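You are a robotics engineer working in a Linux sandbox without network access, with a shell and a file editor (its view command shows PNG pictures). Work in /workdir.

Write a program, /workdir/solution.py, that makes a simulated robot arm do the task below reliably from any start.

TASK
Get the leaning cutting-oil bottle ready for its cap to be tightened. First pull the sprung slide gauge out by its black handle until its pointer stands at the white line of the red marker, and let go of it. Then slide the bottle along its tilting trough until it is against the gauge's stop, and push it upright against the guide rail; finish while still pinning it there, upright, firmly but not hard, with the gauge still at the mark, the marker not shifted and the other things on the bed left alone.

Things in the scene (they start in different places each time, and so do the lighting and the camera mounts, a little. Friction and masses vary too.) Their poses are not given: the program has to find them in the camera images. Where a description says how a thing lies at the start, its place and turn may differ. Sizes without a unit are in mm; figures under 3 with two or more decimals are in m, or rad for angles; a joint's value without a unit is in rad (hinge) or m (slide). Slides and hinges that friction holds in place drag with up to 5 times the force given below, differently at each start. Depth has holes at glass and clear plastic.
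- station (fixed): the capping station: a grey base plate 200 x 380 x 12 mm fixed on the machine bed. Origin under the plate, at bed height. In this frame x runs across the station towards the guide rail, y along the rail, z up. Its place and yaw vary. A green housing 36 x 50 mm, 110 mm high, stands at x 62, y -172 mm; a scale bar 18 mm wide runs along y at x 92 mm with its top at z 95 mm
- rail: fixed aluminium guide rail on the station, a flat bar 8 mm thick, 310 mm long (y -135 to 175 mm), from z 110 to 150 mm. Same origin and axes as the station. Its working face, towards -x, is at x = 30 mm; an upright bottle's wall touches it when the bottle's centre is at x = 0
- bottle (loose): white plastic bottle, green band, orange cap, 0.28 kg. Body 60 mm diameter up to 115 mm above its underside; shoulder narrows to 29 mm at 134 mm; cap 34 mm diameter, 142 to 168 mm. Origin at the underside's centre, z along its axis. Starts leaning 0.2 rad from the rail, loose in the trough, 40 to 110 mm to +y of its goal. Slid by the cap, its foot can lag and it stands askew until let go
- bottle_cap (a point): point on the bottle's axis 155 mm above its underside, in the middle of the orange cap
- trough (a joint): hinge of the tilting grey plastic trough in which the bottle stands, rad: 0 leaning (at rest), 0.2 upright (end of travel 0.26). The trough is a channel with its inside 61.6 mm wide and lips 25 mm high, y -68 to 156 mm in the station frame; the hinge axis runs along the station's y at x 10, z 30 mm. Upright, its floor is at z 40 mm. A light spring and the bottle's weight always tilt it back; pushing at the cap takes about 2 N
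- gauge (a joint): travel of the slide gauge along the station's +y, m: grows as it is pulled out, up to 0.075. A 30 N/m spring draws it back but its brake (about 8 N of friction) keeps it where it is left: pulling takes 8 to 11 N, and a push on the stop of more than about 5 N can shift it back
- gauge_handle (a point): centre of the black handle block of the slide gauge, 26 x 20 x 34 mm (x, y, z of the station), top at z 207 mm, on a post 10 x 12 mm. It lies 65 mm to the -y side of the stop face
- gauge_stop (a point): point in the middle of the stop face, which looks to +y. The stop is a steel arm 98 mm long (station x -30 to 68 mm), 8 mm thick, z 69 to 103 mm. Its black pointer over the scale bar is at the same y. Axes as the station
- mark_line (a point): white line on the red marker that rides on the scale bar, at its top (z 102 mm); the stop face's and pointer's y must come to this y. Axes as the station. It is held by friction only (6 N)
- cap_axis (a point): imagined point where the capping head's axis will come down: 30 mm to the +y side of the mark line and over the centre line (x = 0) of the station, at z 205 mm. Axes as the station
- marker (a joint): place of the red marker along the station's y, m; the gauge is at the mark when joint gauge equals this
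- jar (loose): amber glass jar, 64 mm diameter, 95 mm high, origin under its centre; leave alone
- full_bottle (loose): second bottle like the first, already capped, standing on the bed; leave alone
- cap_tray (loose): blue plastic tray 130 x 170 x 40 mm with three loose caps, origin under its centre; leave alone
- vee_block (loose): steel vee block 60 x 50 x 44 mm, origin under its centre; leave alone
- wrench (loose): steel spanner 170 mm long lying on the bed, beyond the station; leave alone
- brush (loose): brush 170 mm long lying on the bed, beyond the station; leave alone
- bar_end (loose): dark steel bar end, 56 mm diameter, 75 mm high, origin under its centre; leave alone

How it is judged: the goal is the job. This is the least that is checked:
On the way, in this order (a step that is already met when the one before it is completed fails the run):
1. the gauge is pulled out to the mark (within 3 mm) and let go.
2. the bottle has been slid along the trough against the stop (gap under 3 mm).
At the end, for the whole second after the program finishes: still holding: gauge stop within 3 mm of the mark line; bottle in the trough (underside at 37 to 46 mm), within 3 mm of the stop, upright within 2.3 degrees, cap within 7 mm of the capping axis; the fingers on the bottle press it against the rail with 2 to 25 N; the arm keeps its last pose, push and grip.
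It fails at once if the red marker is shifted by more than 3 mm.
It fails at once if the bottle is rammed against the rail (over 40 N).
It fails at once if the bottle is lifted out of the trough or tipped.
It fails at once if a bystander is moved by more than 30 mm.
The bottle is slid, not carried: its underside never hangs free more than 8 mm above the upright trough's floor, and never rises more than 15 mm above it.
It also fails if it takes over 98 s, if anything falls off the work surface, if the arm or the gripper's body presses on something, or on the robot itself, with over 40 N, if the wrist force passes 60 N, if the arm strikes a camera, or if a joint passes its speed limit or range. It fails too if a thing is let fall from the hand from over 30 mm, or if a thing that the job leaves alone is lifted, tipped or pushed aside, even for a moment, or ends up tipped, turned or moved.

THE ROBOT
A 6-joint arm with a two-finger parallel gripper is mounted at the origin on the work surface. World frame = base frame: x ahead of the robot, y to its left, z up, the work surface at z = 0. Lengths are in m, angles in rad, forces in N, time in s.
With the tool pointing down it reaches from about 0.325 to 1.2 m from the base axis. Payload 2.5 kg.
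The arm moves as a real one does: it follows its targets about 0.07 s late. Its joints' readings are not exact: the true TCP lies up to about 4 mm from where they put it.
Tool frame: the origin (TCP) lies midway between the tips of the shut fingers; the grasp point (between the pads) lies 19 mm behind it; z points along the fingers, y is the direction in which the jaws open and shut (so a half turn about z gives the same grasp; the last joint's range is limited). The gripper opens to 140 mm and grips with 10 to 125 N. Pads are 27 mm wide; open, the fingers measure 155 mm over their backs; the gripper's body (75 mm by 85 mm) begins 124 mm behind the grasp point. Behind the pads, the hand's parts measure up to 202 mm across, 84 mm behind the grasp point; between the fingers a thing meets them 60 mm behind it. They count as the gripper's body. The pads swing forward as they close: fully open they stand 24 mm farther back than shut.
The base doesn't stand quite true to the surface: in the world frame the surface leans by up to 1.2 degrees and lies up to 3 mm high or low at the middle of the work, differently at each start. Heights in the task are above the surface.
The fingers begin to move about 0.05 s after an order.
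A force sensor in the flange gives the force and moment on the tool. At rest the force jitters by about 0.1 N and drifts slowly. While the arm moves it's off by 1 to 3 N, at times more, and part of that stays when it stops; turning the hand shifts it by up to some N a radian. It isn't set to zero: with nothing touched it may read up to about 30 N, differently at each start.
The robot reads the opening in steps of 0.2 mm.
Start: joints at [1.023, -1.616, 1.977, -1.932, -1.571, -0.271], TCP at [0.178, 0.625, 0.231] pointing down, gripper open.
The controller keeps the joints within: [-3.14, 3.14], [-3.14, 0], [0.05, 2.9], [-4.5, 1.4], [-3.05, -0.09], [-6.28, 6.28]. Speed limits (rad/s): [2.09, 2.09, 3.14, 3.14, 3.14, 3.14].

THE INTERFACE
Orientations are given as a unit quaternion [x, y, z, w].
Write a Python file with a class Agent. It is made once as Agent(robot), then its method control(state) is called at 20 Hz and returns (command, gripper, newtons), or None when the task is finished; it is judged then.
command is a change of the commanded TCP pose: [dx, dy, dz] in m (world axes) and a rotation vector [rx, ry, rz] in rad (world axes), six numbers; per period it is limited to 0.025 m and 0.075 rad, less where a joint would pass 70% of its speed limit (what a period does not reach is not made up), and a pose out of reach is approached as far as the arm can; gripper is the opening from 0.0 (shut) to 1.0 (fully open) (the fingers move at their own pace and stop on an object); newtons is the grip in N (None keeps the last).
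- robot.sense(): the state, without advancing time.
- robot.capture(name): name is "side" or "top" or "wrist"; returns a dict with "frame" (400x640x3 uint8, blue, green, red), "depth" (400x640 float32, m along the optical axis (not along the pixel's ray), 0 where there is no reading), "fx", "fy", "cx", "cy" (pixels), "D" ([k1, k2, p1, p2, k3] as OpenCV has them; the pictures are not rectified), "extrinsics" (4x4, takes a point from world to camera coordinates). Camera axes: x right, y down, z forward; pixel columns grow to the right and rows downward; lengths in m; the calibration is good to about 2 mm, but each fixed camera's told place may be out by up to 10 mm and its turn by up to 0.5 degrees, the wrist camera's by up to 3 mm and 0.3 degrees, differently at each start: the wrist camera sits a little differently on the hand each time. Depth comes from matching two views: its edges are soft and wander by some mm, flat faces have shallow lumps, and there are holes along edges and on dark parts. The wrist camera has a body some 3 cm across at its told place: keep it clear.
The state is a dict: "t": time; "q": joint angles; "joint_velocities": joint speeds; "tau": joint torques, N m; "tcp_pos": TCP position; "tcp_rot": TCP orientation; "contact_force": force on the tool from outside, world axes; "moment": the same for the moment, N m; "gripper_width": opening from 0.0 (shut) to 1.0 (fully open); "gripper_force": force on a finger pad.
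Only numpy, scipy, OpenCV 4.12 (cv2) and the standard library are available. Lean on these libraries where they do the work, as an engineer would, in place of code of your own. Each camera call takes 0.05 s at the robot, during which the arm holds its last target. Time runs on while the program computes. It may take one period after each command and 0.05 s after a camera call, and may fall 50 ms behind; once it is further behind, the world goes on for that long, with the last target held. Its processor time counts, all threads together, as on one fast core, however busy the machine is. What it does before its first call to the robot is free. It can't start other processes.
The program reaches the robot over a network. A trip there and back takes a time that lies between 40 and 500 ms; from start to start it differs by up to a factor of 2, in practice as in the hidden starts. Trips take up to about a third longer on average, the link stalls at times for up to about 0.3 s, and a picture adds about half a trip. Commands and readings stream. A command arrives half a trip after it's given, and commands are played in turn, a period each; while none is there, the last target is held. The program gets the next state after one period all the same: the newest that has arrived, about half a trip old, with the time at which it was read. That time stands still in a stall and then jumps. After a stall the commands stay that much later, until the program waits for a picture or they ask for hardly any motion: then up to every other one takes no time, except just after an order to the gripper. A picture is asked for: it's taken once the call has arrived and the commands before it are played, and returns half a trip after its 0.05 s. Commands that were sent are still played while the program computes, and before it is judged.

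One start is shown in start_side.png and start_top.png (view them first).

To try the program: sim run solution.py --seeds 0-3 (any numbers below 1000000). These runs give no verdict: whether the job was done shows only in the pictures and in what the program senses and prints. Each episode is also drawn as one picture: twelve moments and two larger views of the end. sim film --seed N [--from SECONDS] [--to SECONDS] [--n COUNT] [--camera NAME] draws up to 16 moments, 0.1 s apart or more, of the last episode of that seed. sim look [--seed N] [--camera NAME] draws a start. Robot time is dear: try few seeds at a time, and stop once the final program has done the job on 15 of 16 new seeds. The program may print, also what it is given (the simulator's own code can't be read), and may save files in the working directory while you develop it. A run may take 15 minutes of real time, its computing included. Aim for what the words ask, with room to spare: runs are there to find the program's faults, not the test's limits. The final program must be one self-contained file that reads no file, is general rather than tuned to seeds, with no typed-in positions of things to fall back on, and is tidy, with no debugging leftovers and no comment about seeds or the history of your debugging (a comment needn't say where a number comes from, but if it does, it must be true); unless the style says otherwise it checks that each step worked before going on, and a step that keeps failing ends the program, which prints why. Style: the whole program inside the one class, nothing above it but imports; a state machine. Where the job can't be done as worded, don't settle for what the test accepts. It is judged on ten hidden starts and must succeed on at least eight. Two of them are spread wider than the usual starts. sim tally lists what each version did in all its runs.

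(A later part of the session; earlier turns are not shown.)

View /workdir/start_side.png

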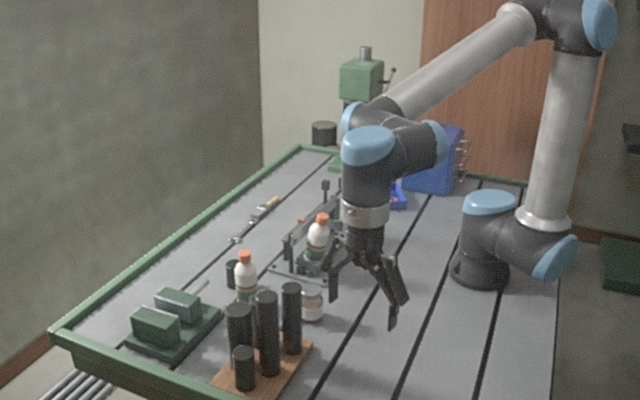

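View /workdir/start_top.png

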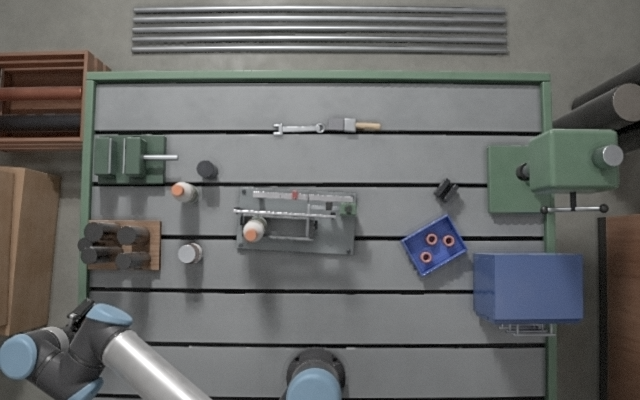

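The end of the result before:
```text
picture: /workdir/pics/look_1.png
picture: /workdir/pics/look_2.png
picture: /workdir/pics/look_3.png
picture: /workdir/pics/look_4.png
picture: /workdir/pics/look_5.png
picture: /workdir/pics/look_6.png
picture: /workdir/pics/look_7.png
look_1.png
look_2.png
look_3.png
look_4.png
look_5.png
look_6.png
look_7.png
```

```bash
cd /workdir; python3 -c "
import cv2,numpy as np
a=[cv2.imread(f'pics/look_{i}.png') for i in range(1,8)]
print([x.shape for x in a])
cv2.imwrite('/tmp/a.png',np.vstack([np.hstack(a[i:i+2]) for i in (0,2,4)]))"
```

View /tmp/a.png

View /workdir/pics/look_7.png

```text
[(400, 640, 3), (400, 640, 3), (400, 640, 3), (400, 640, 3), (400, 640, 3), (400, 640, 3), (400, 640, 3)]
```

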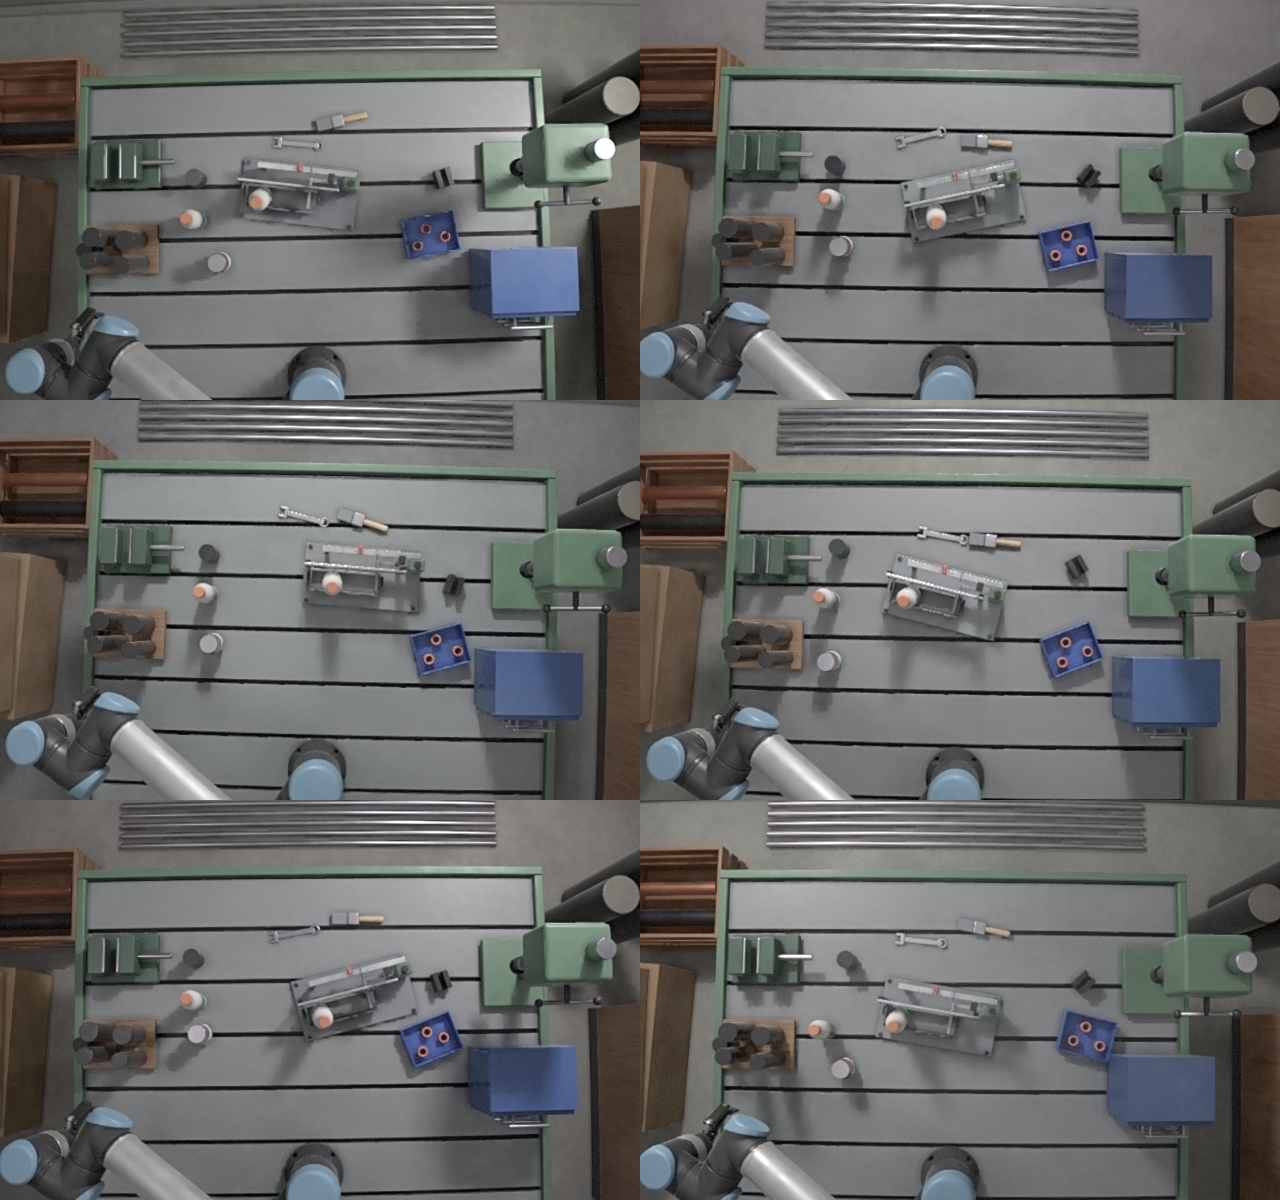

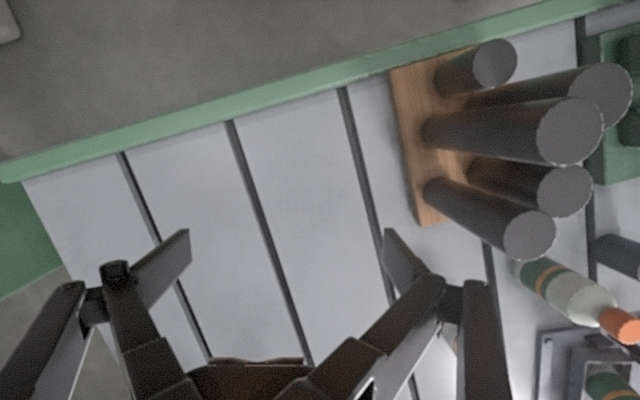

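```bash
cd /workdir; mkdir -p dev data; cat > dev/p0.py <<'E'
import numpy as np, pickle, time
from scipy.spatial.transform import Rotation as R
class Agent:
    def __init__(s, robot): s.r=robot
    def control(s, st):
        d={n:s.r.capture(n) for n in ('top','side','wrist')}
        d['st']=st
        pickle.dump(d,open('/workdir/data/p0_%d.pkl'%int(time.time()*10),'wb'))
        print(st, s.r.sense()['t'])
        for n in ('top','side','wrist'):
            c=d[n];print(n,c['fx'],c['fy'],c['cx'],c['cy'],c['D']);print(np.linalg.inv(c['extrinsics']).round(3), c.keys())
        T=np.eye(4);T[:3,:3]=R.from_quat(st['tcp_rot']).as_matrix();T[:3,3]=st['tcp_pos']
        print(T.round(3));print((np.linalg.inv(T)@np.linalg.inv(d['wrist']['extrinsics'])).round(4))
        return None
E
sim run dev/p0.py --seeds 0-0; ls data
```

```text
seed 0: ran (1.89 s)
  peaks (forces smoothed over 0.04 s; joint_speed as a share of its limit): {'wrist_N': 0.06, 'joint_speed': 0.0}
  printed:
    {'t': 0.0, 'q': array([ 1.02299116, -1.61630468,  1.97741668, -1.93189683, -1.57079963,
           -0.27102286]), 'joint_velocities': array([ 0.00178345, -0.00089863, -0.00339722, -0.00105809, -0.00357487,
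           -0.00023918]), 'tau': array([ 5.55312954e-02, -4.13115614e+01, -4.45344362e+01, -4.24103911e+00,
           -1.32639697e-02,  1.48982803e-03]), 'tcp_pos': array([0.17763941, 0.62525906, 0.23120525]), 'tcp_rot': array([ 7.97891547e-01,  6.02801028e-01, -4.73872574e-06,  3.64549201e-06]), 'contact_force': array([  6.55410222,  12.10767652, -20.24914417]), 'moment': array([ 0.31089598, -0.39158863, -0.13297194]), 'gripper_force': 0.0, 'gripper_width': 0.9997499999999999} 0.55
    top 539.7461173672671 539.7461173672671 316.2002143335215 203.8617037782557 [-0.08592939  0.          0.          0.          0.        ]
    [[-0.01  -0.998  0.056  0.458]
     [-1.     0.011  0.01  -0.033]
     [-0.01  -0.056 -0.998  1.751]
     [ 0.     0.     0.     1.   ]] dict_keys(['frame', 'depth', 'fx', 'fy', 'cx', 'cy', 'D', 'extrinsics'])
    side 545.3192062561814 545.3192062561814 320.7884694143304 197.64450975832355 [-0.13843088  0.          0.          0.          0.        ]
    [[-0.912 -0.2    0.357 -0.1  ]
     [-0.409  0.414 -0.813  1.459]
     [ 0.015 -0.888 -0.459  0.96 ]
     [ 0.     0.     0.     1.   ]] dict_keys(['frame', 'depth', 'fx', 'fy', 'cx', 'cy', 'D', 'extrinsics'])
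    wrist 290.9650449872024 290.9650449872024 311.2639613269064 200.95019779386885 [-0.00774407  0.          0.          0.          0.        ]
    [[ 0.962 -0.264 -0.068  0.216]
     [-0.273 -0.933 -0.236  0.699]
     [-0.001  0.245 -0.969  0.455]
     [ 0.     0.     0.     1.   ]] dict_keys(['frame', 'depth', 'fx', 'fy', 'cx', 'cy', 'D', 'extrinsics'])
    [[ 0.273  0.962 -0.     0.178]
     [ 0.962 -0.273 -0.     0.625]
     [-0.     0.    -1.     0.231]
     [ 0.     0.     0.     1.   ]]
    [[ 6.000e-04 -9.695e-01 -2.451e-01  8.120e-02]
     [ 1.000e+00  9.000e-04 -1.000e-03  1.700e-02]
     [ 1.200e-03 -2.451e-01  9.695e-01 -2.238e-01]
     [ 0.000e+00  0.000e+00  0.000e+00  1.000e+00]]
1 run
p0_17992211285.pkl
```

```bash
cd /workdir; cat > dev/u.py <<'E'
import numpy as np, cv2, pickle, glob
def cloud(c):
    K=np.array([[c['fx'],0,c['cx']],[0,c['fy'],c['cy']],[0,0,1]])
    v,u=np.mgrid[:400,:640]
    n=cv2.undistortPoints(np.stack([u,v],-1).reshape(-1,1,2).astype(np.float32),K,np.array(c['D'])).reshape(400,640,2)
    p=np.dstack([n,np.ones((400,640))])*c['depth'][...,None]
    T=np.linalg.inv(c['extrinsics']);P=p@T[:3,:3].T+T[:3,3];P[c['depth']<=0]=np.nan
    return P
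def hm(z,lo,hi):
    a=cv2.applyColorMap(np.clip(np.nan_to_num((z-lo)/(hi-lo))*255,0,255).astype(np.uint8),cv2.COLORMAP_TURBO);a[np.isnan(z)]=0;return a
E
python3 -c "
import sys;sys.path.insert(0,'dev')
from u import *
d=pickle.load(open(glob.glob('data/p0*')[0],'rb'));c=d['top'];P=cloud(c)
cv2.imwrite('/tmp/a.png',cv2.resize(hm(P[...,2],-.02,.3),None,fx=2,fy=2,interpolation=0))
h=cv2.cvtColor(c['frame'],cv2.COLOR_BGR2HSV)
for n,(u,v) in dict(mark=(295,195),cap=(251,235),cap2=(177,190),hous=(343,209),hous2=(353,213),cyl=(95,230),cyl2=(127,235),box=(530,285),tray=(449,241),handle=(329,206),brush=(370,126),press=(570,160)).items(): print(n,P[v,u].round(3),h[v,u])
# FK check
q=d['st']['q'];dd=[.1807,0,0,.17415,.11985,.11655];a=[0,-.6127,-.57155,0,0,0];al=[np.pi/2,0,0,np.pi/2,-np.pi/2,0]
T=np.eye(4)
for i in range(6):
    c_,s=np.cos(q[i]),np.sin(q[i]);ca,sa=np.cos(al[i]),np.sin(al[i]);T=T@np.array([[c_,-s*ca,s*sa,a[i]*c_],[s,c_*ca,-c_*sa,a[i]*s],[0,sa,ca,dd[i]],[0,0,0,1]])
print(T.round(3))
"
```

View /tmp/a.png

```text
mark [0.585 0.052 0.025] [102   9 148]
cap [ 0.458  0.198 -0.005] [60  7 37]
cap2 [0.607 0.439 0.007] [105   4 145]
hous [ 0.538 -0.102  0.017] [ 98   9 112]
hous2 [ 0.525 -0.134  0.017] [105   9 111]
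cyl [0.476 0.63  0.202] [15  8 67]
cyl2 [0.461 0.546 0.167] [ 0  4 68]
box [ 0.306 -0.627  0.214] [111  99 136]
tray [ 0.432 -0.442  0.015] [114 155  84]
handle [ 0.546 -0.056  0.071] [90  3 85]
brush [ 0.812 -0.195 -0.006] [105   3 150]
press [ 0.63  -0.637  0.47 ] [ 66  44 122]
[[-0.962  0.273  0.    -0.178]
 [ 0.273  0.962  0.    -0.626]
 [ 0.     0.    -1.     0.474]
 [ 0.     0.     0.     1.   ]]
```

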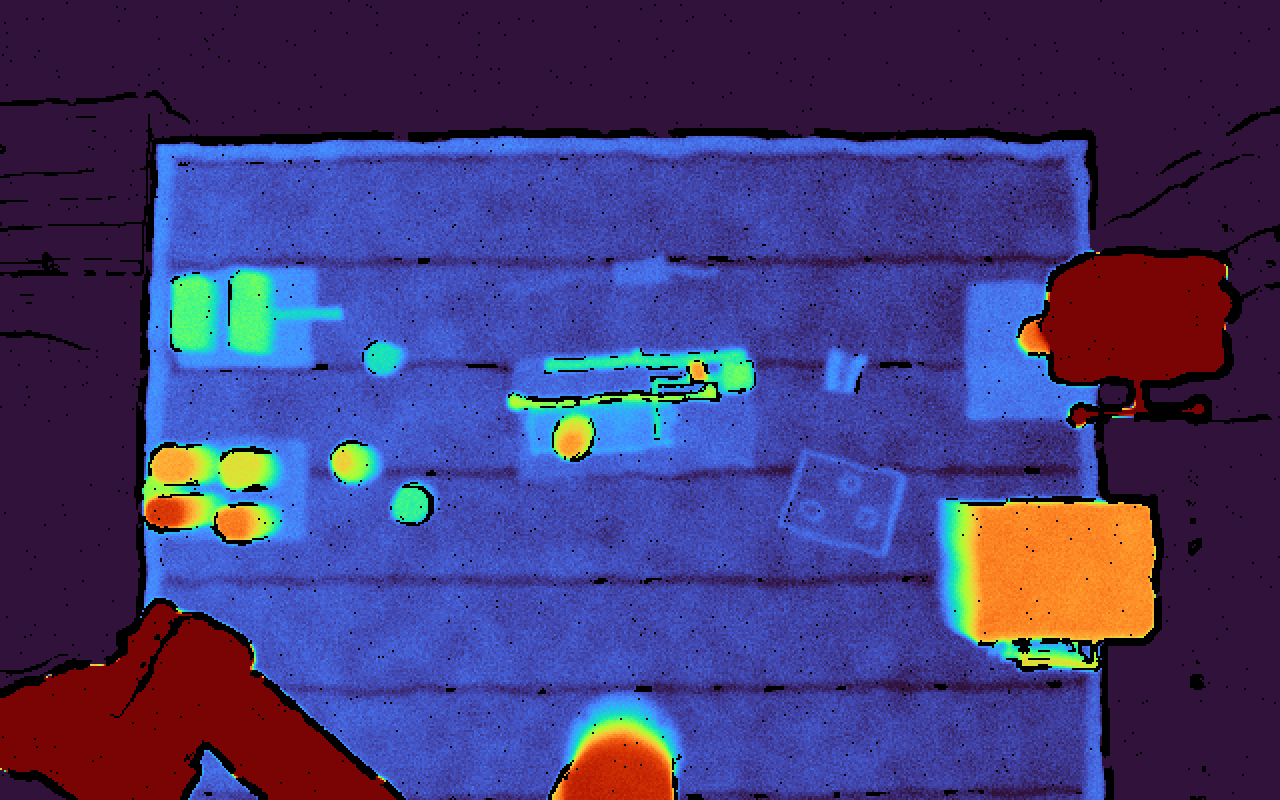

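```bash
cd /workdir; cat > dev/p1.py <<'E'
import numpy as np, pickle, time, cv2
from scipy.spatial.transform import Rotation as R
class Agent:
    def __init__(s, robot):
        s.r=robot; s.g=s.run(); s.grip=1.0; s.log=[]; s.pics=[]
    def control(s, st):
        s.st=st
        if not s.log:
            s.p=st['tcp_pos'].copy(); s.R=R.from_quat(st['tcp_rot'])
        s.log.append((st,s.p.copy()))
        try: return next(s.g), s.grip, 40
        except StopIteration:
            pickle.dump((s.log,s.pics),open('/workdir/data/p1_%d.pkl'%int(time.time()*10),'wb'))
            return None
    def cloud(s,c):
        K=np.array([[c['fx'],0,c['cx']],[0,c['fy'],c['cy']],[0,0,1]])
        v,u=np.nonzero(c['depth']>0)
        n=cv2.undistortPoints(np.stack([u,v],-1).reshape(-1,1,2).astype(np.float32),K,np.array(c['D'])).reshape(-1,2)
        p=np.c_[n,np.ones(len(n))]*c['depth'][v,u,None]
        T=np.linalg.inv(c['extrinsics']);return p@T[:3,:3].T+T[:3,3]
    def coarse(s,c):
        P=s.cloud(c);cell=.004
        ij=np.round((P[:,:2]-[.1,-.7])/cell).astype(int);ok=(ij>=0).all(1)&(ij<[250,350]).all(1)
        H=np.zeros((250,350),np.float32);np.maximum.at(H,tuple(ij[ok].T),np.clip(P[ok,2],0,.16).astype(np.float32))
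        g=(np.mgrid[-50:51,-50:51]*cell);best=(-1,)
        for yaw in np.arange(-1,1,.035):
            x=np.cos(yaw)*g[0]+np.sin(yaw)*g[1];y=-np.sin(yaw)*g[0]+np.cos(yaw)*g[1]
            T=np.zeros((101,101),np.float32)
            for x0,x1,y0,y1,z in [(-.1,.1,-.19,.19,.012),(-.035,.03,-.068,.156,.045),(.083,.101,-.18,.12,.095),(.044,.08,-.197,-.147,.11),(.028,.04,-.135,.175,.15)]:
                T[(x>x0)&(x<x1)&(y>y0)&(y<y1)]=z
            m=cv2.matchTemplate(H,T,cv2.TM_CCOEFF_NORMED);_,v,_,l=cv2.minMaxLoc(m)
            if v>best[0]:best=(v,yaw,np.array([.1+(l[1]+50)*cell,-.7+(l[0]+50)*cell,0]))
        return best
    def move(s,p,Rt=None,v=.25,w=.8):
        Rt=s.R if Rt is None else Rt
        d=p-s.p;rv=(Rt*s.R.inv()).as_rotvec()
        n=max(4,int(np.ceil(1.875*max(np.linalg.norm(d)/v,np.linalg.norm(rv)/w)/.05)))
        u=np.linspace(0,1,n+1);u=np.diff(u**3*(10-15*u+6*u*u))
        for k in u:
            s.p=s.p+k*d;s.R=R.from_rotvec(k*rv)*s.R
            yield np.r_[k*d,k*rv]
    def wait(s,n):
        for _ in range(n): yield np.zeros(6)
    def snap(s,*names):
        yield from s.wait(16)
        for n in names: s.pics.append((n,s.r.capture(n),s.st))
        print(s.st['t'],'err',((s.st['tcp_pos']-s.p)*1e3).round(2),(R.from_quat(s.st['tcp_rot'])*s.R.inv()).as_rotvec().round(4),s.st['contact_force'].round(1),s.st['q'].round(2))
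    def run(s):
        c=s.r.capture('top');s.pics.append(('top',c,s.st));v,yaw,o=s.coarse(c);print(v,yaw,o)
        S=R.from_euler('z',yaw);W=lambda *p:o+S.apply(p);down=S*R.from_euler('x',np.pi)
        yield from s.move(s.p+[0,0,.13])
        yield from s.move(W(-.03,0,.36),down,v=.45)
        yield from s.snap('wrist')
        yield from s.move(W(-.03,0,.26))
        yield from s.snap('wrist')
        s.grip=.4
        yield from s.move(W(.03,-.06,.25))
        yield from s.snap('wrist')
        s.grip=0
        yield from s.move(W(-.03,.14,.27),S*R.from_euler('z',-np.pi/2)*R.from_euler('y',-.3)*R.from_euler('x',np.pi),w=1.2)
        yield from s.snap('wrist','side')
        yield from s.move(W(-.08,.05,.25),S*R.from_euler('y',-.3)*R.from_euler('x',np.pi),w=1.2)
        yield from s.snap('wrist','side')
E
sim run dev/p1.py --seeds 0-1; ls data pics
```

```text
seed 0: ran (17.34 s, 0.08 s of it while the program computed)
  peaks (forces smoothed over 0.04 s; joint_speed as a share of its limit): {'wrist_N': 1.76, 'joint_speed': 0.51}
  printed:
    0.6647970080375671 0.05000000000000093 [ 0.532 -0.008  0.   ]
    5.0167 err [-0.    0.02 -0.  ] [0. 0. 0.] [ 10.9   7.2 -21. ] [-0.37 -1.94  1.99 -1.63 -1.57 -0.42]
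    6.8167 err [-0.01  0.02 -0.01] [ 0.  0. -0.] [ 11.6   7.6 -21. ] [-0.37 -1.91  2.15 -1.82 -1.57 -0.42]
    8.4583 err [-0.01  0.01 -0.  ] [ 0. -0. -0.] [ 11.6   7.8 -20.4] [-0.43 -1.77  2.08 -1.88 -1.57 -0.48]
    11.95 err [0.   0.01 0.01] [-0. -0. -0.] [  5.4   0.2 -19.6] [ 0.12 -1.82  2.1  -1.83 -1.87  1.65]
    15.6333 err [0.   0.01 0.02] [-0. -0. -0.] [ 11.4   7.3 -18.8] [-0.43 -2.24  2.41 -2.01 -1.43 -0.47]
seed 1: ran (17.59 s, 0.07 s of it while the program computed)
  peaks (forces smoothed over 0.04 s; joint_speed as a share of its limit): {'wrist_N': 1.77, 'joint_speed': 0.51}
  printed:
    0.657867431640625 -0.12499999999999922 [0.564 0.072 0.   ]
    5.35 err [ 0.   -0.   -0.01] [-0.  0.  0.] [ -3.6 -11.   -5.4] [-0.19 -1.87  1.95 -1.65 -1.57 -0.06]
    7.15 err [ 0.   -0.02 -0.01] [-0.  0. -0.] [ -2.7 -10.9  -4.9] [-0.19 -1.83  2.1  -1.84 -1.57 -0.06]
    8.7667 err [-0.   -0.01 -0.  ] [-0.  0. -0.] [ -3.4 -11.   -4.6] [-0.29 -1.74  2.05 -1.88 -1.57 -0.16]
    12.2417 err [ 0.   -0.01 -0.01] [-0.  0. -0.] [-2.8 -5.4 -5.9] [ 0.24 -1.64  1.93 -1.75 -1.85  1.96]
    15.8917 err [ 0.   -0.01 -0.  ] [-0.  0. -0.] [ -4.3 -11.5  -6.4] [-0.08 -2.06  2.35 -2.16 -1.59  0.05]
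seed 0 drawn, picture: /workdir/pics/film_3_0.png
seed 1 drawn, picture: /workdir/pics/film_3_1.png
2 run
data:
p0_17992211285.pkl
p1_17992212856.pkl
p1_17992212872.pkl

pics:
film_3_0.png
film_3_1.png
look_1.png
look_2.png
look_3.png
look_4.png
look_5.png
look_6.png
look_7.png
```

```bash
cd /workdir; python3 -c "
import sys;sys.path.insert(0,'dev')
from u import *
log,pics=pickle.load(open(sorted(glob.glob('data/p1*'))[0],'rb'))
w=[c for n,c,s in pics if n=='wrist']
cv2.imwrite('/tmp/a.png',np.vstack([np.hstack([c['frame'],hm(cloud(c)[...,2],-.02,.25)]) for c in w]))
cv2.imwrite('/tmp/b.png',cv2.resize(w[1]['frame'],None,fx=2.5,fy=2.5,interpolation=cv2.INTER_CUBIC))
cv2.imwrite('/tmp/c.png',np.hstack([cv2.resize(c['frame'][50:330,220:460],None,fx=3,fy=3,interpolation=cv2.INTER_CUBIC) for n,c,s in pics if n=='side']))
"
```

View /tmp/a.png

View /tmp/b.png

View /tmp/c.png

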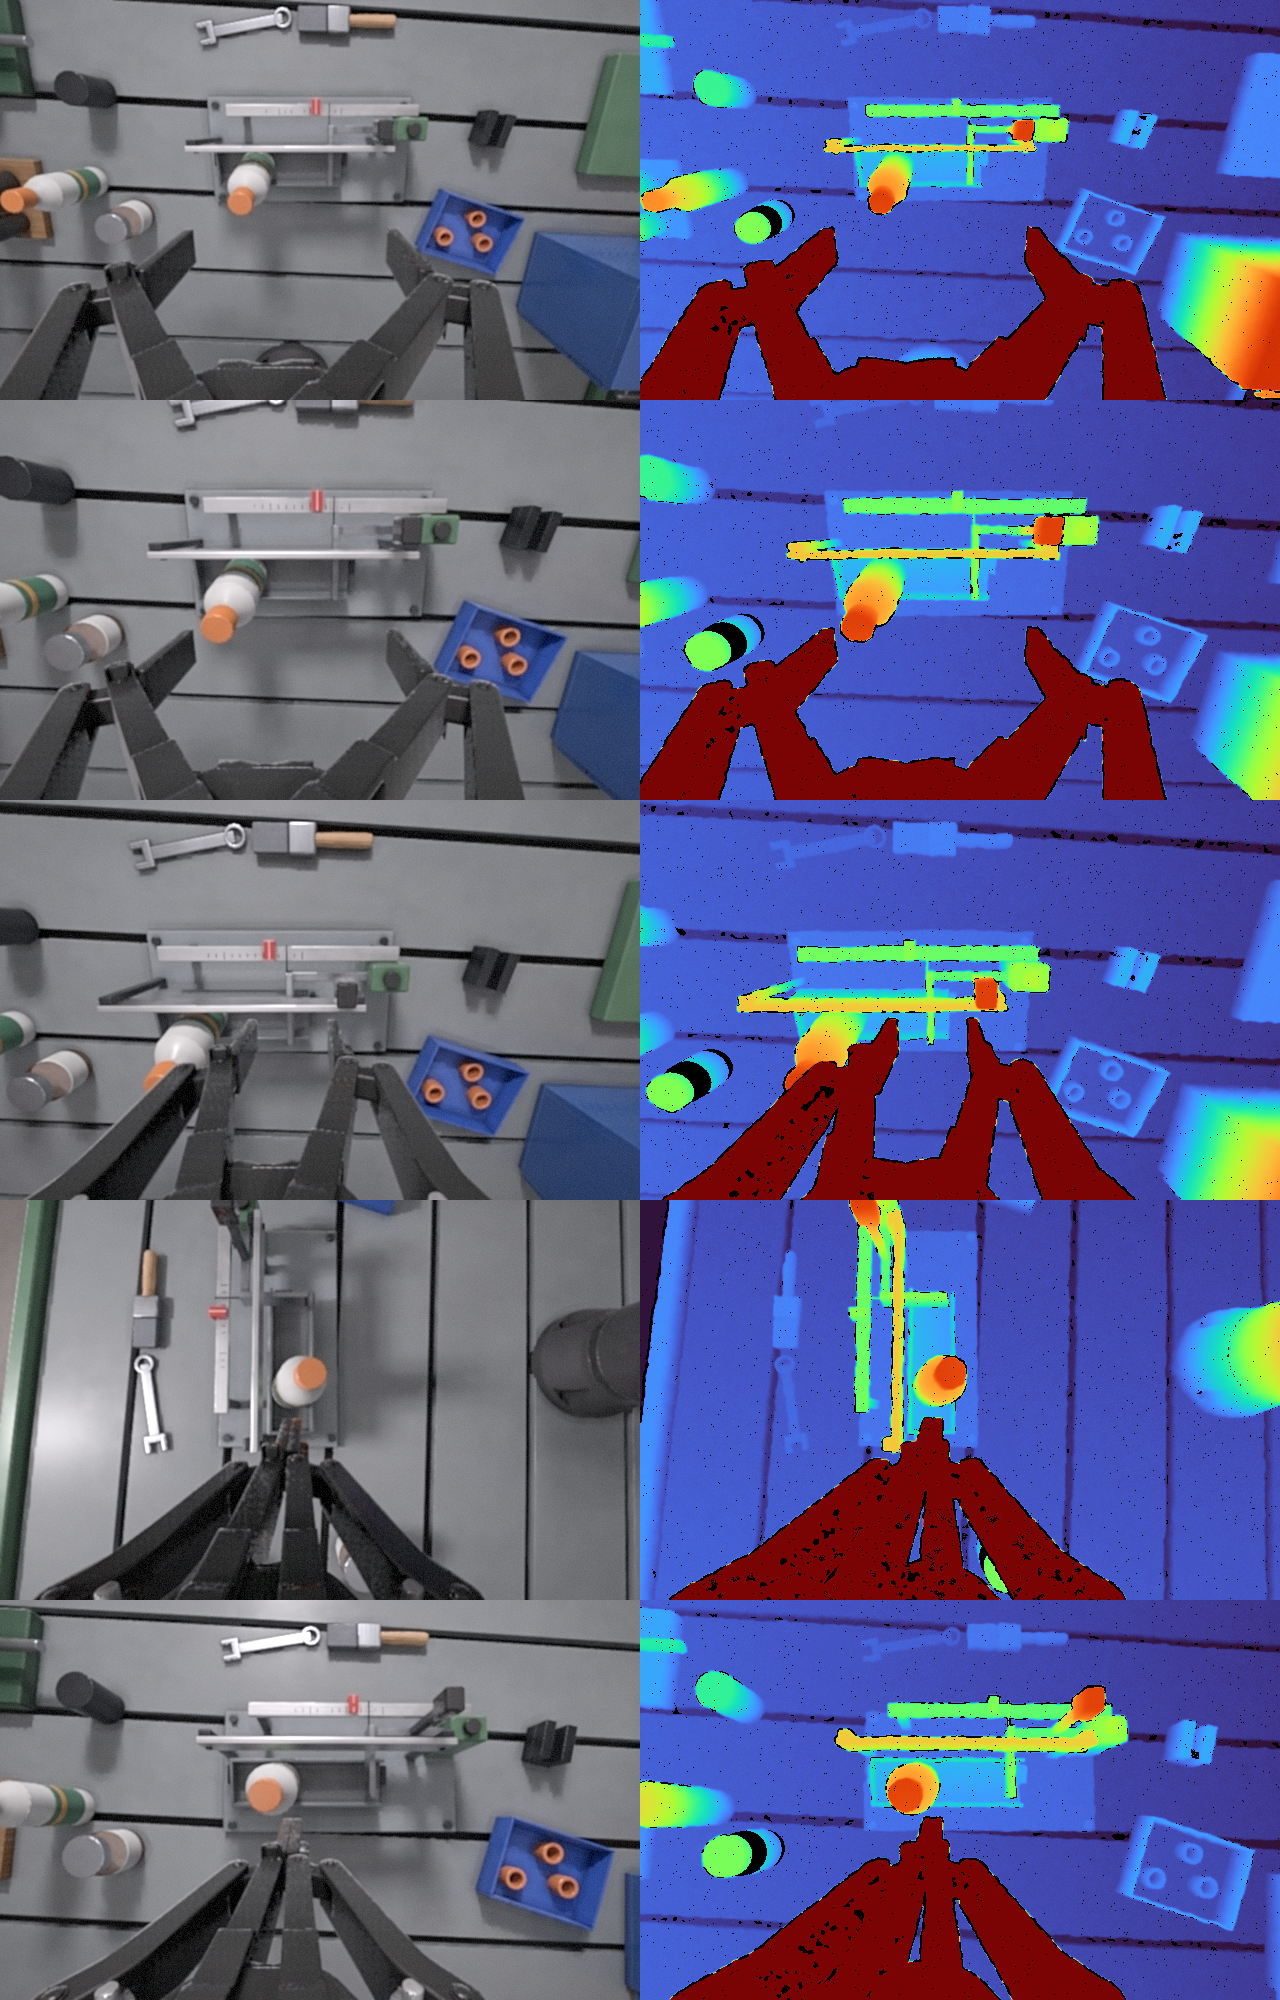

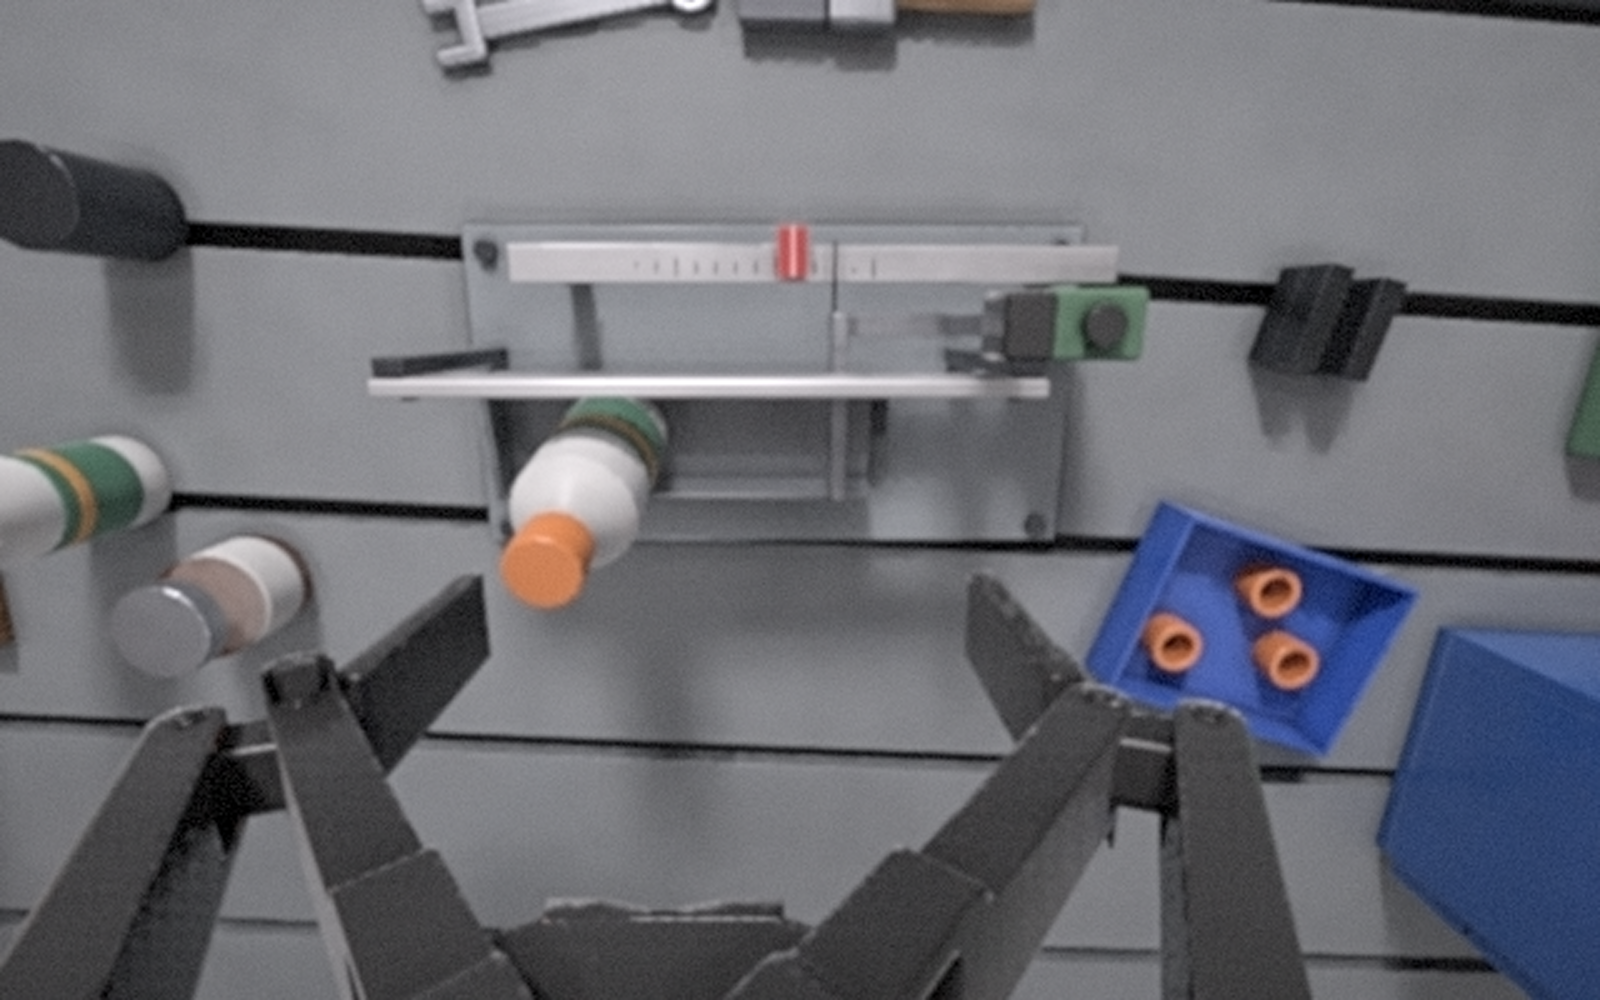

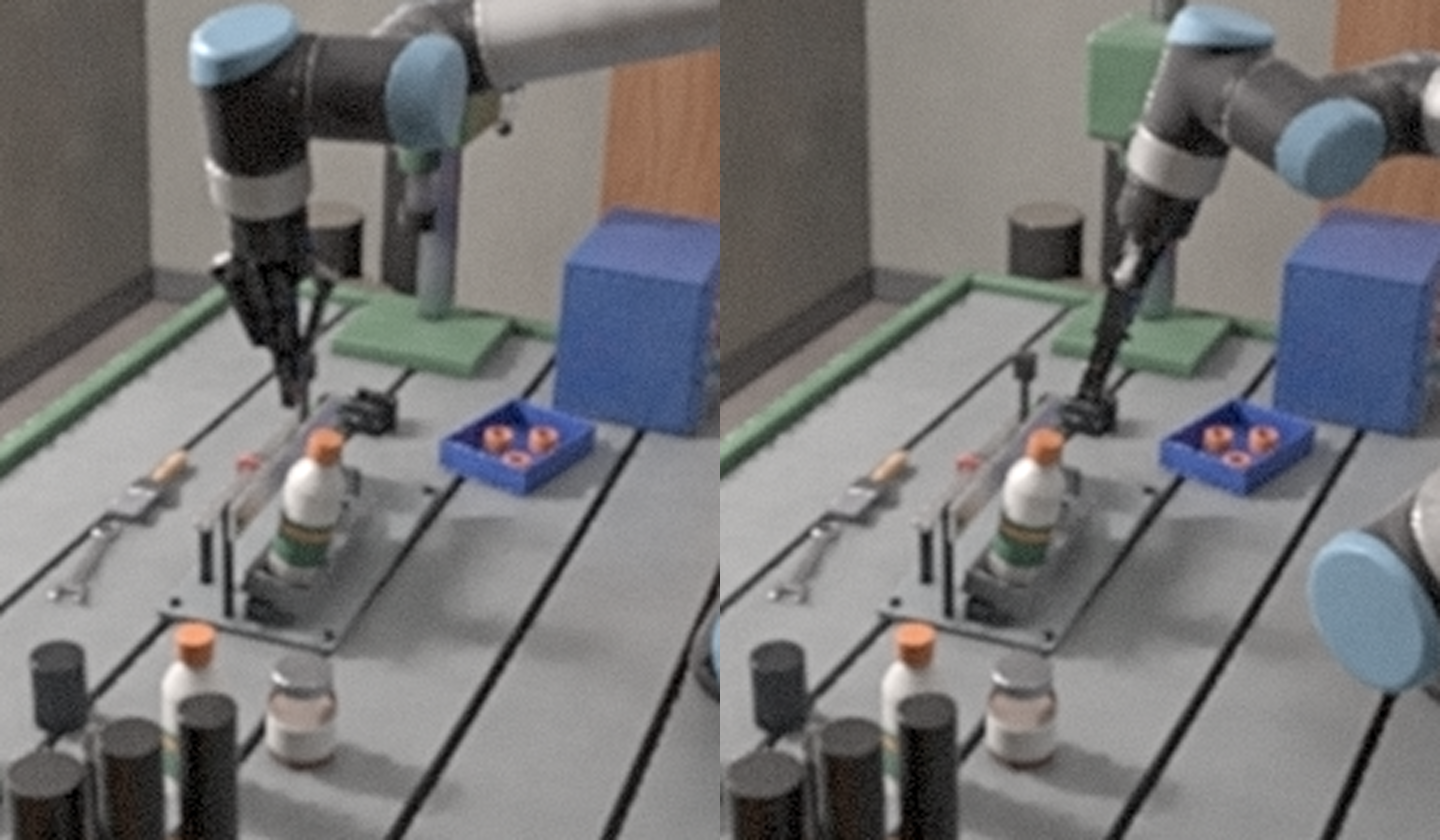

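```bash
cd /workdir; cat > dev/a1.py <<'E'
import sys;sys.path.insert(0,'dev')
from u import *
from scipy.spatial.transform import Rotation as R
def plane(P):
    k=np.abs(P[:,2]-np.median(P[:,2]))<.015
    for t in (.006,.004,.003,.003):
        A=np.c_[P[:,:2],np.ones(len(P))];co=np.linalg.lstsq(A[k],P[k,2],rcond=None)[0];k=np.abs(A@co-P[:,2])<t
    return co,(A@co-P[:,2])[k].std()
def ortho(c,S,o,xs,ys,z):
    X,Y=np.meshgrid(xs,ys,indexing='ij');p=o+S.apply(np.c_[X.ravel(),Y.ravel(),np.full(X.size,z)])
    E=c['extrinsics'];p=p@E[:3,:3].T+E[:3,3];n=p[:,:2]/p[:,2:];n=n*(1+c['D'][0]*(n**2).sum(1,keepdims=True))
    m=(n*[c['fx'],c['fy']]+[c['cx'],c['cy']]).astype(np.float32).reshape(*X.shape,2)
    return cv2.remap(c['frame'],m,None,cv2.INTER_CUBIC)
rows=[]
for f,(yaw0,o0) in zip(sorted(glob.glob('data/p1*')),[(.05,[.532,-.008,0]),(-.125,[.564,.072,0])]):
  log,pics=pickle.load(open(f,'rb'))
  for n,c,st in pics:
    if n=='side':continue
    P=cloud(c).reshape(-1,3);P=P[~np.isnan(P[:,0])]
    L=R.from_euler('z',-yaw0).apply(P-o0)
    co,sd=plane(P[(np.abs(P[:,2])<.025)&(np.abs(L[:,0])<.3)&(np.abs(L[:,1])<.4)&~((np.abs(L[:,0])<.115)&(np.abs(L[:,1])<.205))])
    nn=np.r_[-co[:2],1];S=R.align_vectors([nn/np.linalg.norm(nn)],[[0,0,1]])[0]*R.from_euler('z',yaw0);o=np.array(o0,float);o[2]=co@[o[0],o[1],1]
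    L=S.inv().apply(P-o)
    print(n,'plane',(co[:2]*57.3).round(2),round(o[2]*1e3,1),round(sd*1e3,2))
    if n=='top':continue
    def box(x0,x1,y0,y1,z0,z1): return L[(L>[x0,y0,z0]).all(1)&(L<[x1,y1,z1]).all(1)]
    for nm,b in dict(rail=box(.015,.055,-.1,.15,.145,.16),bar=box(.075,.12,-.14,.11,.09,.1)).items():
        if len(b)<20: continue
        k=np.polyfit(b[:,1],b[:,0],1);print('  ',nm,len(b),round(k[0]*57.3,2),round(k[1]*1e3,1),'z',round(np.median(b[:,2])*1e3,1),'w',(np.percentile(b[:,0]-np.polyval(k,b[:,1]),[2,98])*1e3).round(1))
    for nm,b in dict(handle=box(.03,.1,-.16,0,.2,.22),cap=box(-.07,0,0,.16,.19,.22),mark=box(.08,.11,-.06,.04,.099,.11),rail=box(.015,.055,-.2,.2,.145,.16),bar=box(.085,.12,-.24,.2,.09,.1),stop=box(-.04,.01,-.08,0,.095,.11)).items():
        if len(b)>10:print('  ',nm,len(b),(np.percentile(b,[1,50,99],axis=0).T*1e3).round(1).tolist())
    rows.append(ortho(c,S,o,np.arange(.115,.06,-.0003),np.arange(.08,-.1,-.0003),.102))
cv2.imwrite('/tmp/a.png',np.hstack([np.vstack(rows[:5]),np.vstack(rows[5:])]))
E
python3 dev/a1.py
```

View /tmp/a.png

```text
top plane [-0.14  0.59] 4.4 1.7
wrist plane [-0.13  0.86] 4.1 1.08
   rail 587 -0.35 22.3 z 148.8 w [-2.5  2.8]
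   bar 953 0.25 80.1 z 94.8 w [-4.7  4.8]
   handle 281 [[36.6, 47.9, 58.9], [-115.2, -105.2, -96.0], [200.4, 206.3, 208.2]]
   cap 468 [[-61.0, -44.2, -29.4], [66.0, 80.2, 96.5], [190.2, 201.2, 204.8]]
   mark 65 [[80.6, 86.5, 92.7], [-28.7, -22.3, -16.1], [99.3, 101.8, 104.2]]
   rail 839 [[18.8, 22.0, 33.5], [-132.8, 15.4, 166.5], [145.2, 148.8, 152.0]]
   bar 14 [[85.3, 85.9, 95.2], [-29.0, -16.9, 109.6], [90.1, 90.8, 99.7]]
   stop 114 [[-39.1, -15.6, 9.1], [-49.5, -45.6, -42.6], [96.2, 102.0, 103.9]]
wrist plane [-0.13  0.86] 3.8 0.95
   rail 1139 -0.21 22.1 z 149.2 w [-3.   3.2]
   bar 1634 0.31 80.6 z 94.9 w [-5.   5.2]
   handle 545 [[36.8, 48.7, 59.5], [-116.6, -105.2, -96.9], [200.6, 206.1, 208.0]]
   cap 851 [[-61.3, -43.4, -29.7], [66.0, 80.0, 97.3], [190.7, 201.3, 205.2]]
   mark 118 [[80.4, 86.2, 93.3], [-28.4, -22.1, -16.0], [100.3, 101.9, 103.7]]
   rail 1619 [[18.5, 22.1, 48.1], [-132.6, 16.6, 166.3], [145.2, 149.0, 153.1]]
   bar 152 [[85.0, 85.7, 94.2], [-183.1, 14.7, 105.6], [90.2, 94.0, 97.2]]
   stop 196 [[-39.1, -12.3, 8.8], [-49.8, -45.9, -42.3], [96.1, 102.2, 104.2]]
wrist plane [-0.15  0.86] 4.5 0.96
   rail 1346 -0.03 22.6 z 148.9 w [-4.1  3.1]
   bar 1803 -0.2 81.1 z 94.7 w [-6.   6.5]
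   handle 499 [[37.6, 50.3, 61.7], [-115.3, -106.3, -97.8], [200.6, 206.0, 207.9]]
   cap 271 [[-50.3, -32.6, -15.2], [49.7, 84.6, 99.3], [190.4, 202.1, 213.7]]
   mark 113 [[81.0, 87.3, 94.4], [-28.4, -22.4, -15.8], [99.4, 101.7, 104.0]]
   rail 1657 [[18.3, 23.1, 34.2], [-133.9, 30.0, 165.5], [145.2, 148.9, 153.4]]
   bar 397 [[85.4, 85.7, 94.4], [-180.1, -56.9, 113.9], [90.4, 94.3, 98.5]]
   stop 147 [[-39.3, -18.5, 4.5], [-56.7, -46.9, -21.2], [95.6, 102.1, 106.0]]
wrist plane [0.3  0.72] 3.4 0.96
   rail 1126 -1.66 24.5 z 149.2 w [-6.2 23.4]
   bar 1609 -0.02 82.1 z 94.9 w [-6.9  8. ]
   handle 239 [[39.0, 50.7, 62.8], [-101.5, -96.1, -92.3], [200.1, 205.2, 207.9]]
   cap 776 [[-59.1, -44.2, -27.7], [69.0, 85.9, 101.2], [191.6, 201.5, 205.1]]
   mark 109 [[80.0, 88.4, 97.4], [-24.8, -17.7, -11.1], [99.5, 101.6, 103.4]]
   rail 1562 [[19.3, 23.1, 52.1], [-129.1, 16.4, 170.1], [145.2, 149.1, 155.4]]
   bar 506 [[85.0, 87.1, 97.6], [-145.3, -9.8, 118.3], [90.2, 94.7, 98.5]]
   stop 238 [[-38.4, -14.5, 9.7], [-47.0, -39.8, -37.3], [95.3, 101.9, 104.2]]
wrist plane [-0.18  0.84] 2.0 0.96
   rail 1235 -0.04 19.6 z 149.1 w [-3.3  4.1]
   bar 1188 -0.09 80.2 z 94.7 w [-5.  6.]
   handle 493 [[35.6, 45.7, 58.4], [-114.6, -103.8, -95.6], [200.1, 206.1, 208.1]]
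   cap 893 [[-63.0, -47.5, -31.8], [66.4, 81.2, 97.8], [191.2, 201.4, 204.9]]
   mark 81 [[80.1, 85.8, 92.6], [-28.5, -21.4, -15.7], [99.0, 101.5, 103.4]]
   rail 1775 [[15.7, 19.7, 48.0], [-132.7, 15.9, 167.1], [145.2, 149.0, 155.4]]
   bar 97 [[85.0, 85.6, 94.6], [-182.2, -16.1, 119.2], [90.1, 93.0, 99.4]]
   stop 243 [[-39.4, -14.1, 8.8], [-50.2, -44.4, -41.3], [95.5, 102.1, 104.4]]
top plane [-1.07  0.3 ] -1.8 1.69
wrist plane [-1.02  0.02] -0.9 1.09
   rail 566 0.83 40.7 z 149.4 w [-3.   6.4]
   bar 1489 0.83 97.2 z 95.1 w [-7.7  7.9]
   handle 303 [[54.3, 65.5, 77.2], [-129.4, -118.4, -109.9], [200.3, 206.7, 208.8]]
   cap 497 [[-42.3, -24.4, -9.7], [74.6, 88.6, 105.2], [191.2, 201.5, 205.4]]
   mark 99 [[90.2, 98.9, 109.4], [-28.9, -22.5, -16.2], [99.1, 102.4, 105.0]]
   rail 776 [[36.5, 40.7, 53.5], [-143.3, 4.0, 156.5], [145.1, 149.3, 151.9]]
   bar 1806 [[87.8, 96.8, 106.5], [-193.8, -43.3, 106.4], [90.5, 95.1, 98.5]]
   stop 76 [[-21.1, -4.6, 8.7], [-63.1, -59.1, -56.0], [95.7, 101.9, 104.3]]
wrist plane [-1.02  0.02] -0.9 0.96
   rail 1118 0.9 40.3 z 149.6 w [-3.8  6.5]
   bar 2543 0.7 97.1 z 95.1 w [-7.8  8.4]
   handle 613 [[53.7, 65.9, 78.1], [-129.8, -118.3, -110.1], [200.3, 206.6, 208.6]]
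   cap 893 [[-42.5, -24.3, -9.3], [74.3, 88.1, 105.4], [190.6, 201.6, 205.4]]
   mark 174 [[89.0, 99.2, 109.7], [-57.7, -22.6, -16.4], [99.1, 101.9, 104.0]]
   rail 1517 [[36.0, 40.3, 52.4], [-143.2, 7.0, 157.2], [145.5, 149.5, 151.5]]
   bar 2960 [[88.4, 96.8, 106.5], [-192.9, -36.7, 106.4], [91.0, 95.1, 98.3]]
   stop 141 [[-22.7, -6.3, 9.4], [-62.2, -57.8, -55.0], [95.6, 102.4, 104.4]]
wrist plane [-1.04  0.01] -0.5 0.95
   rail 1332 0.84 41.8 z 149.4 w [-4.   6.3]
   bar 2239 0.3 98.1 z 95.0 w [-7.4  7.5]
   handle 538 [[55.7, 68.2, 80.0], [-129.2, -119.6, -110.6], [200.6, 206.6, 208.4]]
   cap 895 [[-42.1, -22.9, -10.2], [73.9, 87.7, 108.8], [190.3, 201.5, 205.6]]
   mark 182 [[91.4, 100.1, 109.9], [-30.0, -23.1, -14.8], [99.2, 101.9, 103.9]]
   rail 1684 [[36.8, 42.3, 52.8], [-143.3, 8.7, 155.9], [145.2, 149.4, 151.8]]
   bar 2768 [[88.9, 97.6, 106.3], [-193.9, -52.1, 107.2], [91.3, 95.0, 97.8]]
   stop 121 [[-23.0, -4.0, 9.7], [-61.9, -59.1, -54.9], [95.9, 102.1, 104.3]]
wrist plane [-0.75  0.01] -1.0 0.97
   rail 1152 0.44 43.6 z 149.4 w [-2.9  4.7]
   bar 1937 0.89 101.2 z 94.9 w [-7.8 10.2]
   handle 35 [[60.0, 69.6, 81.9], [-111.5, -110.2, -108.5], [200.0, 201.0, 202.5]]
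   cap 734 [[-38.0, -22.6, -6.7], [75.5, 91.9, 106.5], [191.8, 201.8, 205.7]]
   mark 104 [[95.9, 102.7, 110.0], [-28.7, -21.0, -14.9], [99.1, 101.9, 103.8]]
   rail 1500 [[39.7, 43.9, 54.1], [-142.8, 10.4, 157.8], [145.3, 149.3, 151.5]]
   bar 2006 [[92.9, 101.4, 112.0], [-155.3, -15.3, 106.9], [90.5, 94.9, 98.1]]
   stop 139 [[-18.7, -4.8, 9.7], [-61.5, -54.1, -51.7], [95.9, 101.9, 104.2]]
wrist plane [-1.06  0.01] -2.1 0.94
   rail 1242 0.97 38.5 z 149.2 w [-3.4  6.4]
   bar 2100 0.6 95.7 z 94.9 w [-7.7  9.6]
   handle 474 [[53.4, 63.8, 77.2], [-128.2, -117.8, -110.0], [200.3, 206.4, 208.4]]
   cap 861 [[-42.1, -27.5, -11.5], [73.6, 88.9, 105.0], [191.5, 201.7, 205.4]]
   mark 136 [[90.5, 99.6, 109.4], [-30.6, -22.6, -17.1], [99.3, 101.9, 103.6]]
   rail 1679 [[33.9, 38.5, 51.0], [-143.1, -4.8, 157.4], [145.1, 149.1, 151.3]]
   bar 2205 [[86.9, 95.3, 106.6], [-193.6, -16.1, 107.4], [90.3, 94.9, 98.9]]
   stop 162 [[-22.5, -8.2, 9.3], [-64.6, -57.5, -54.1], [95.2, 102.2, 104.5]]
```

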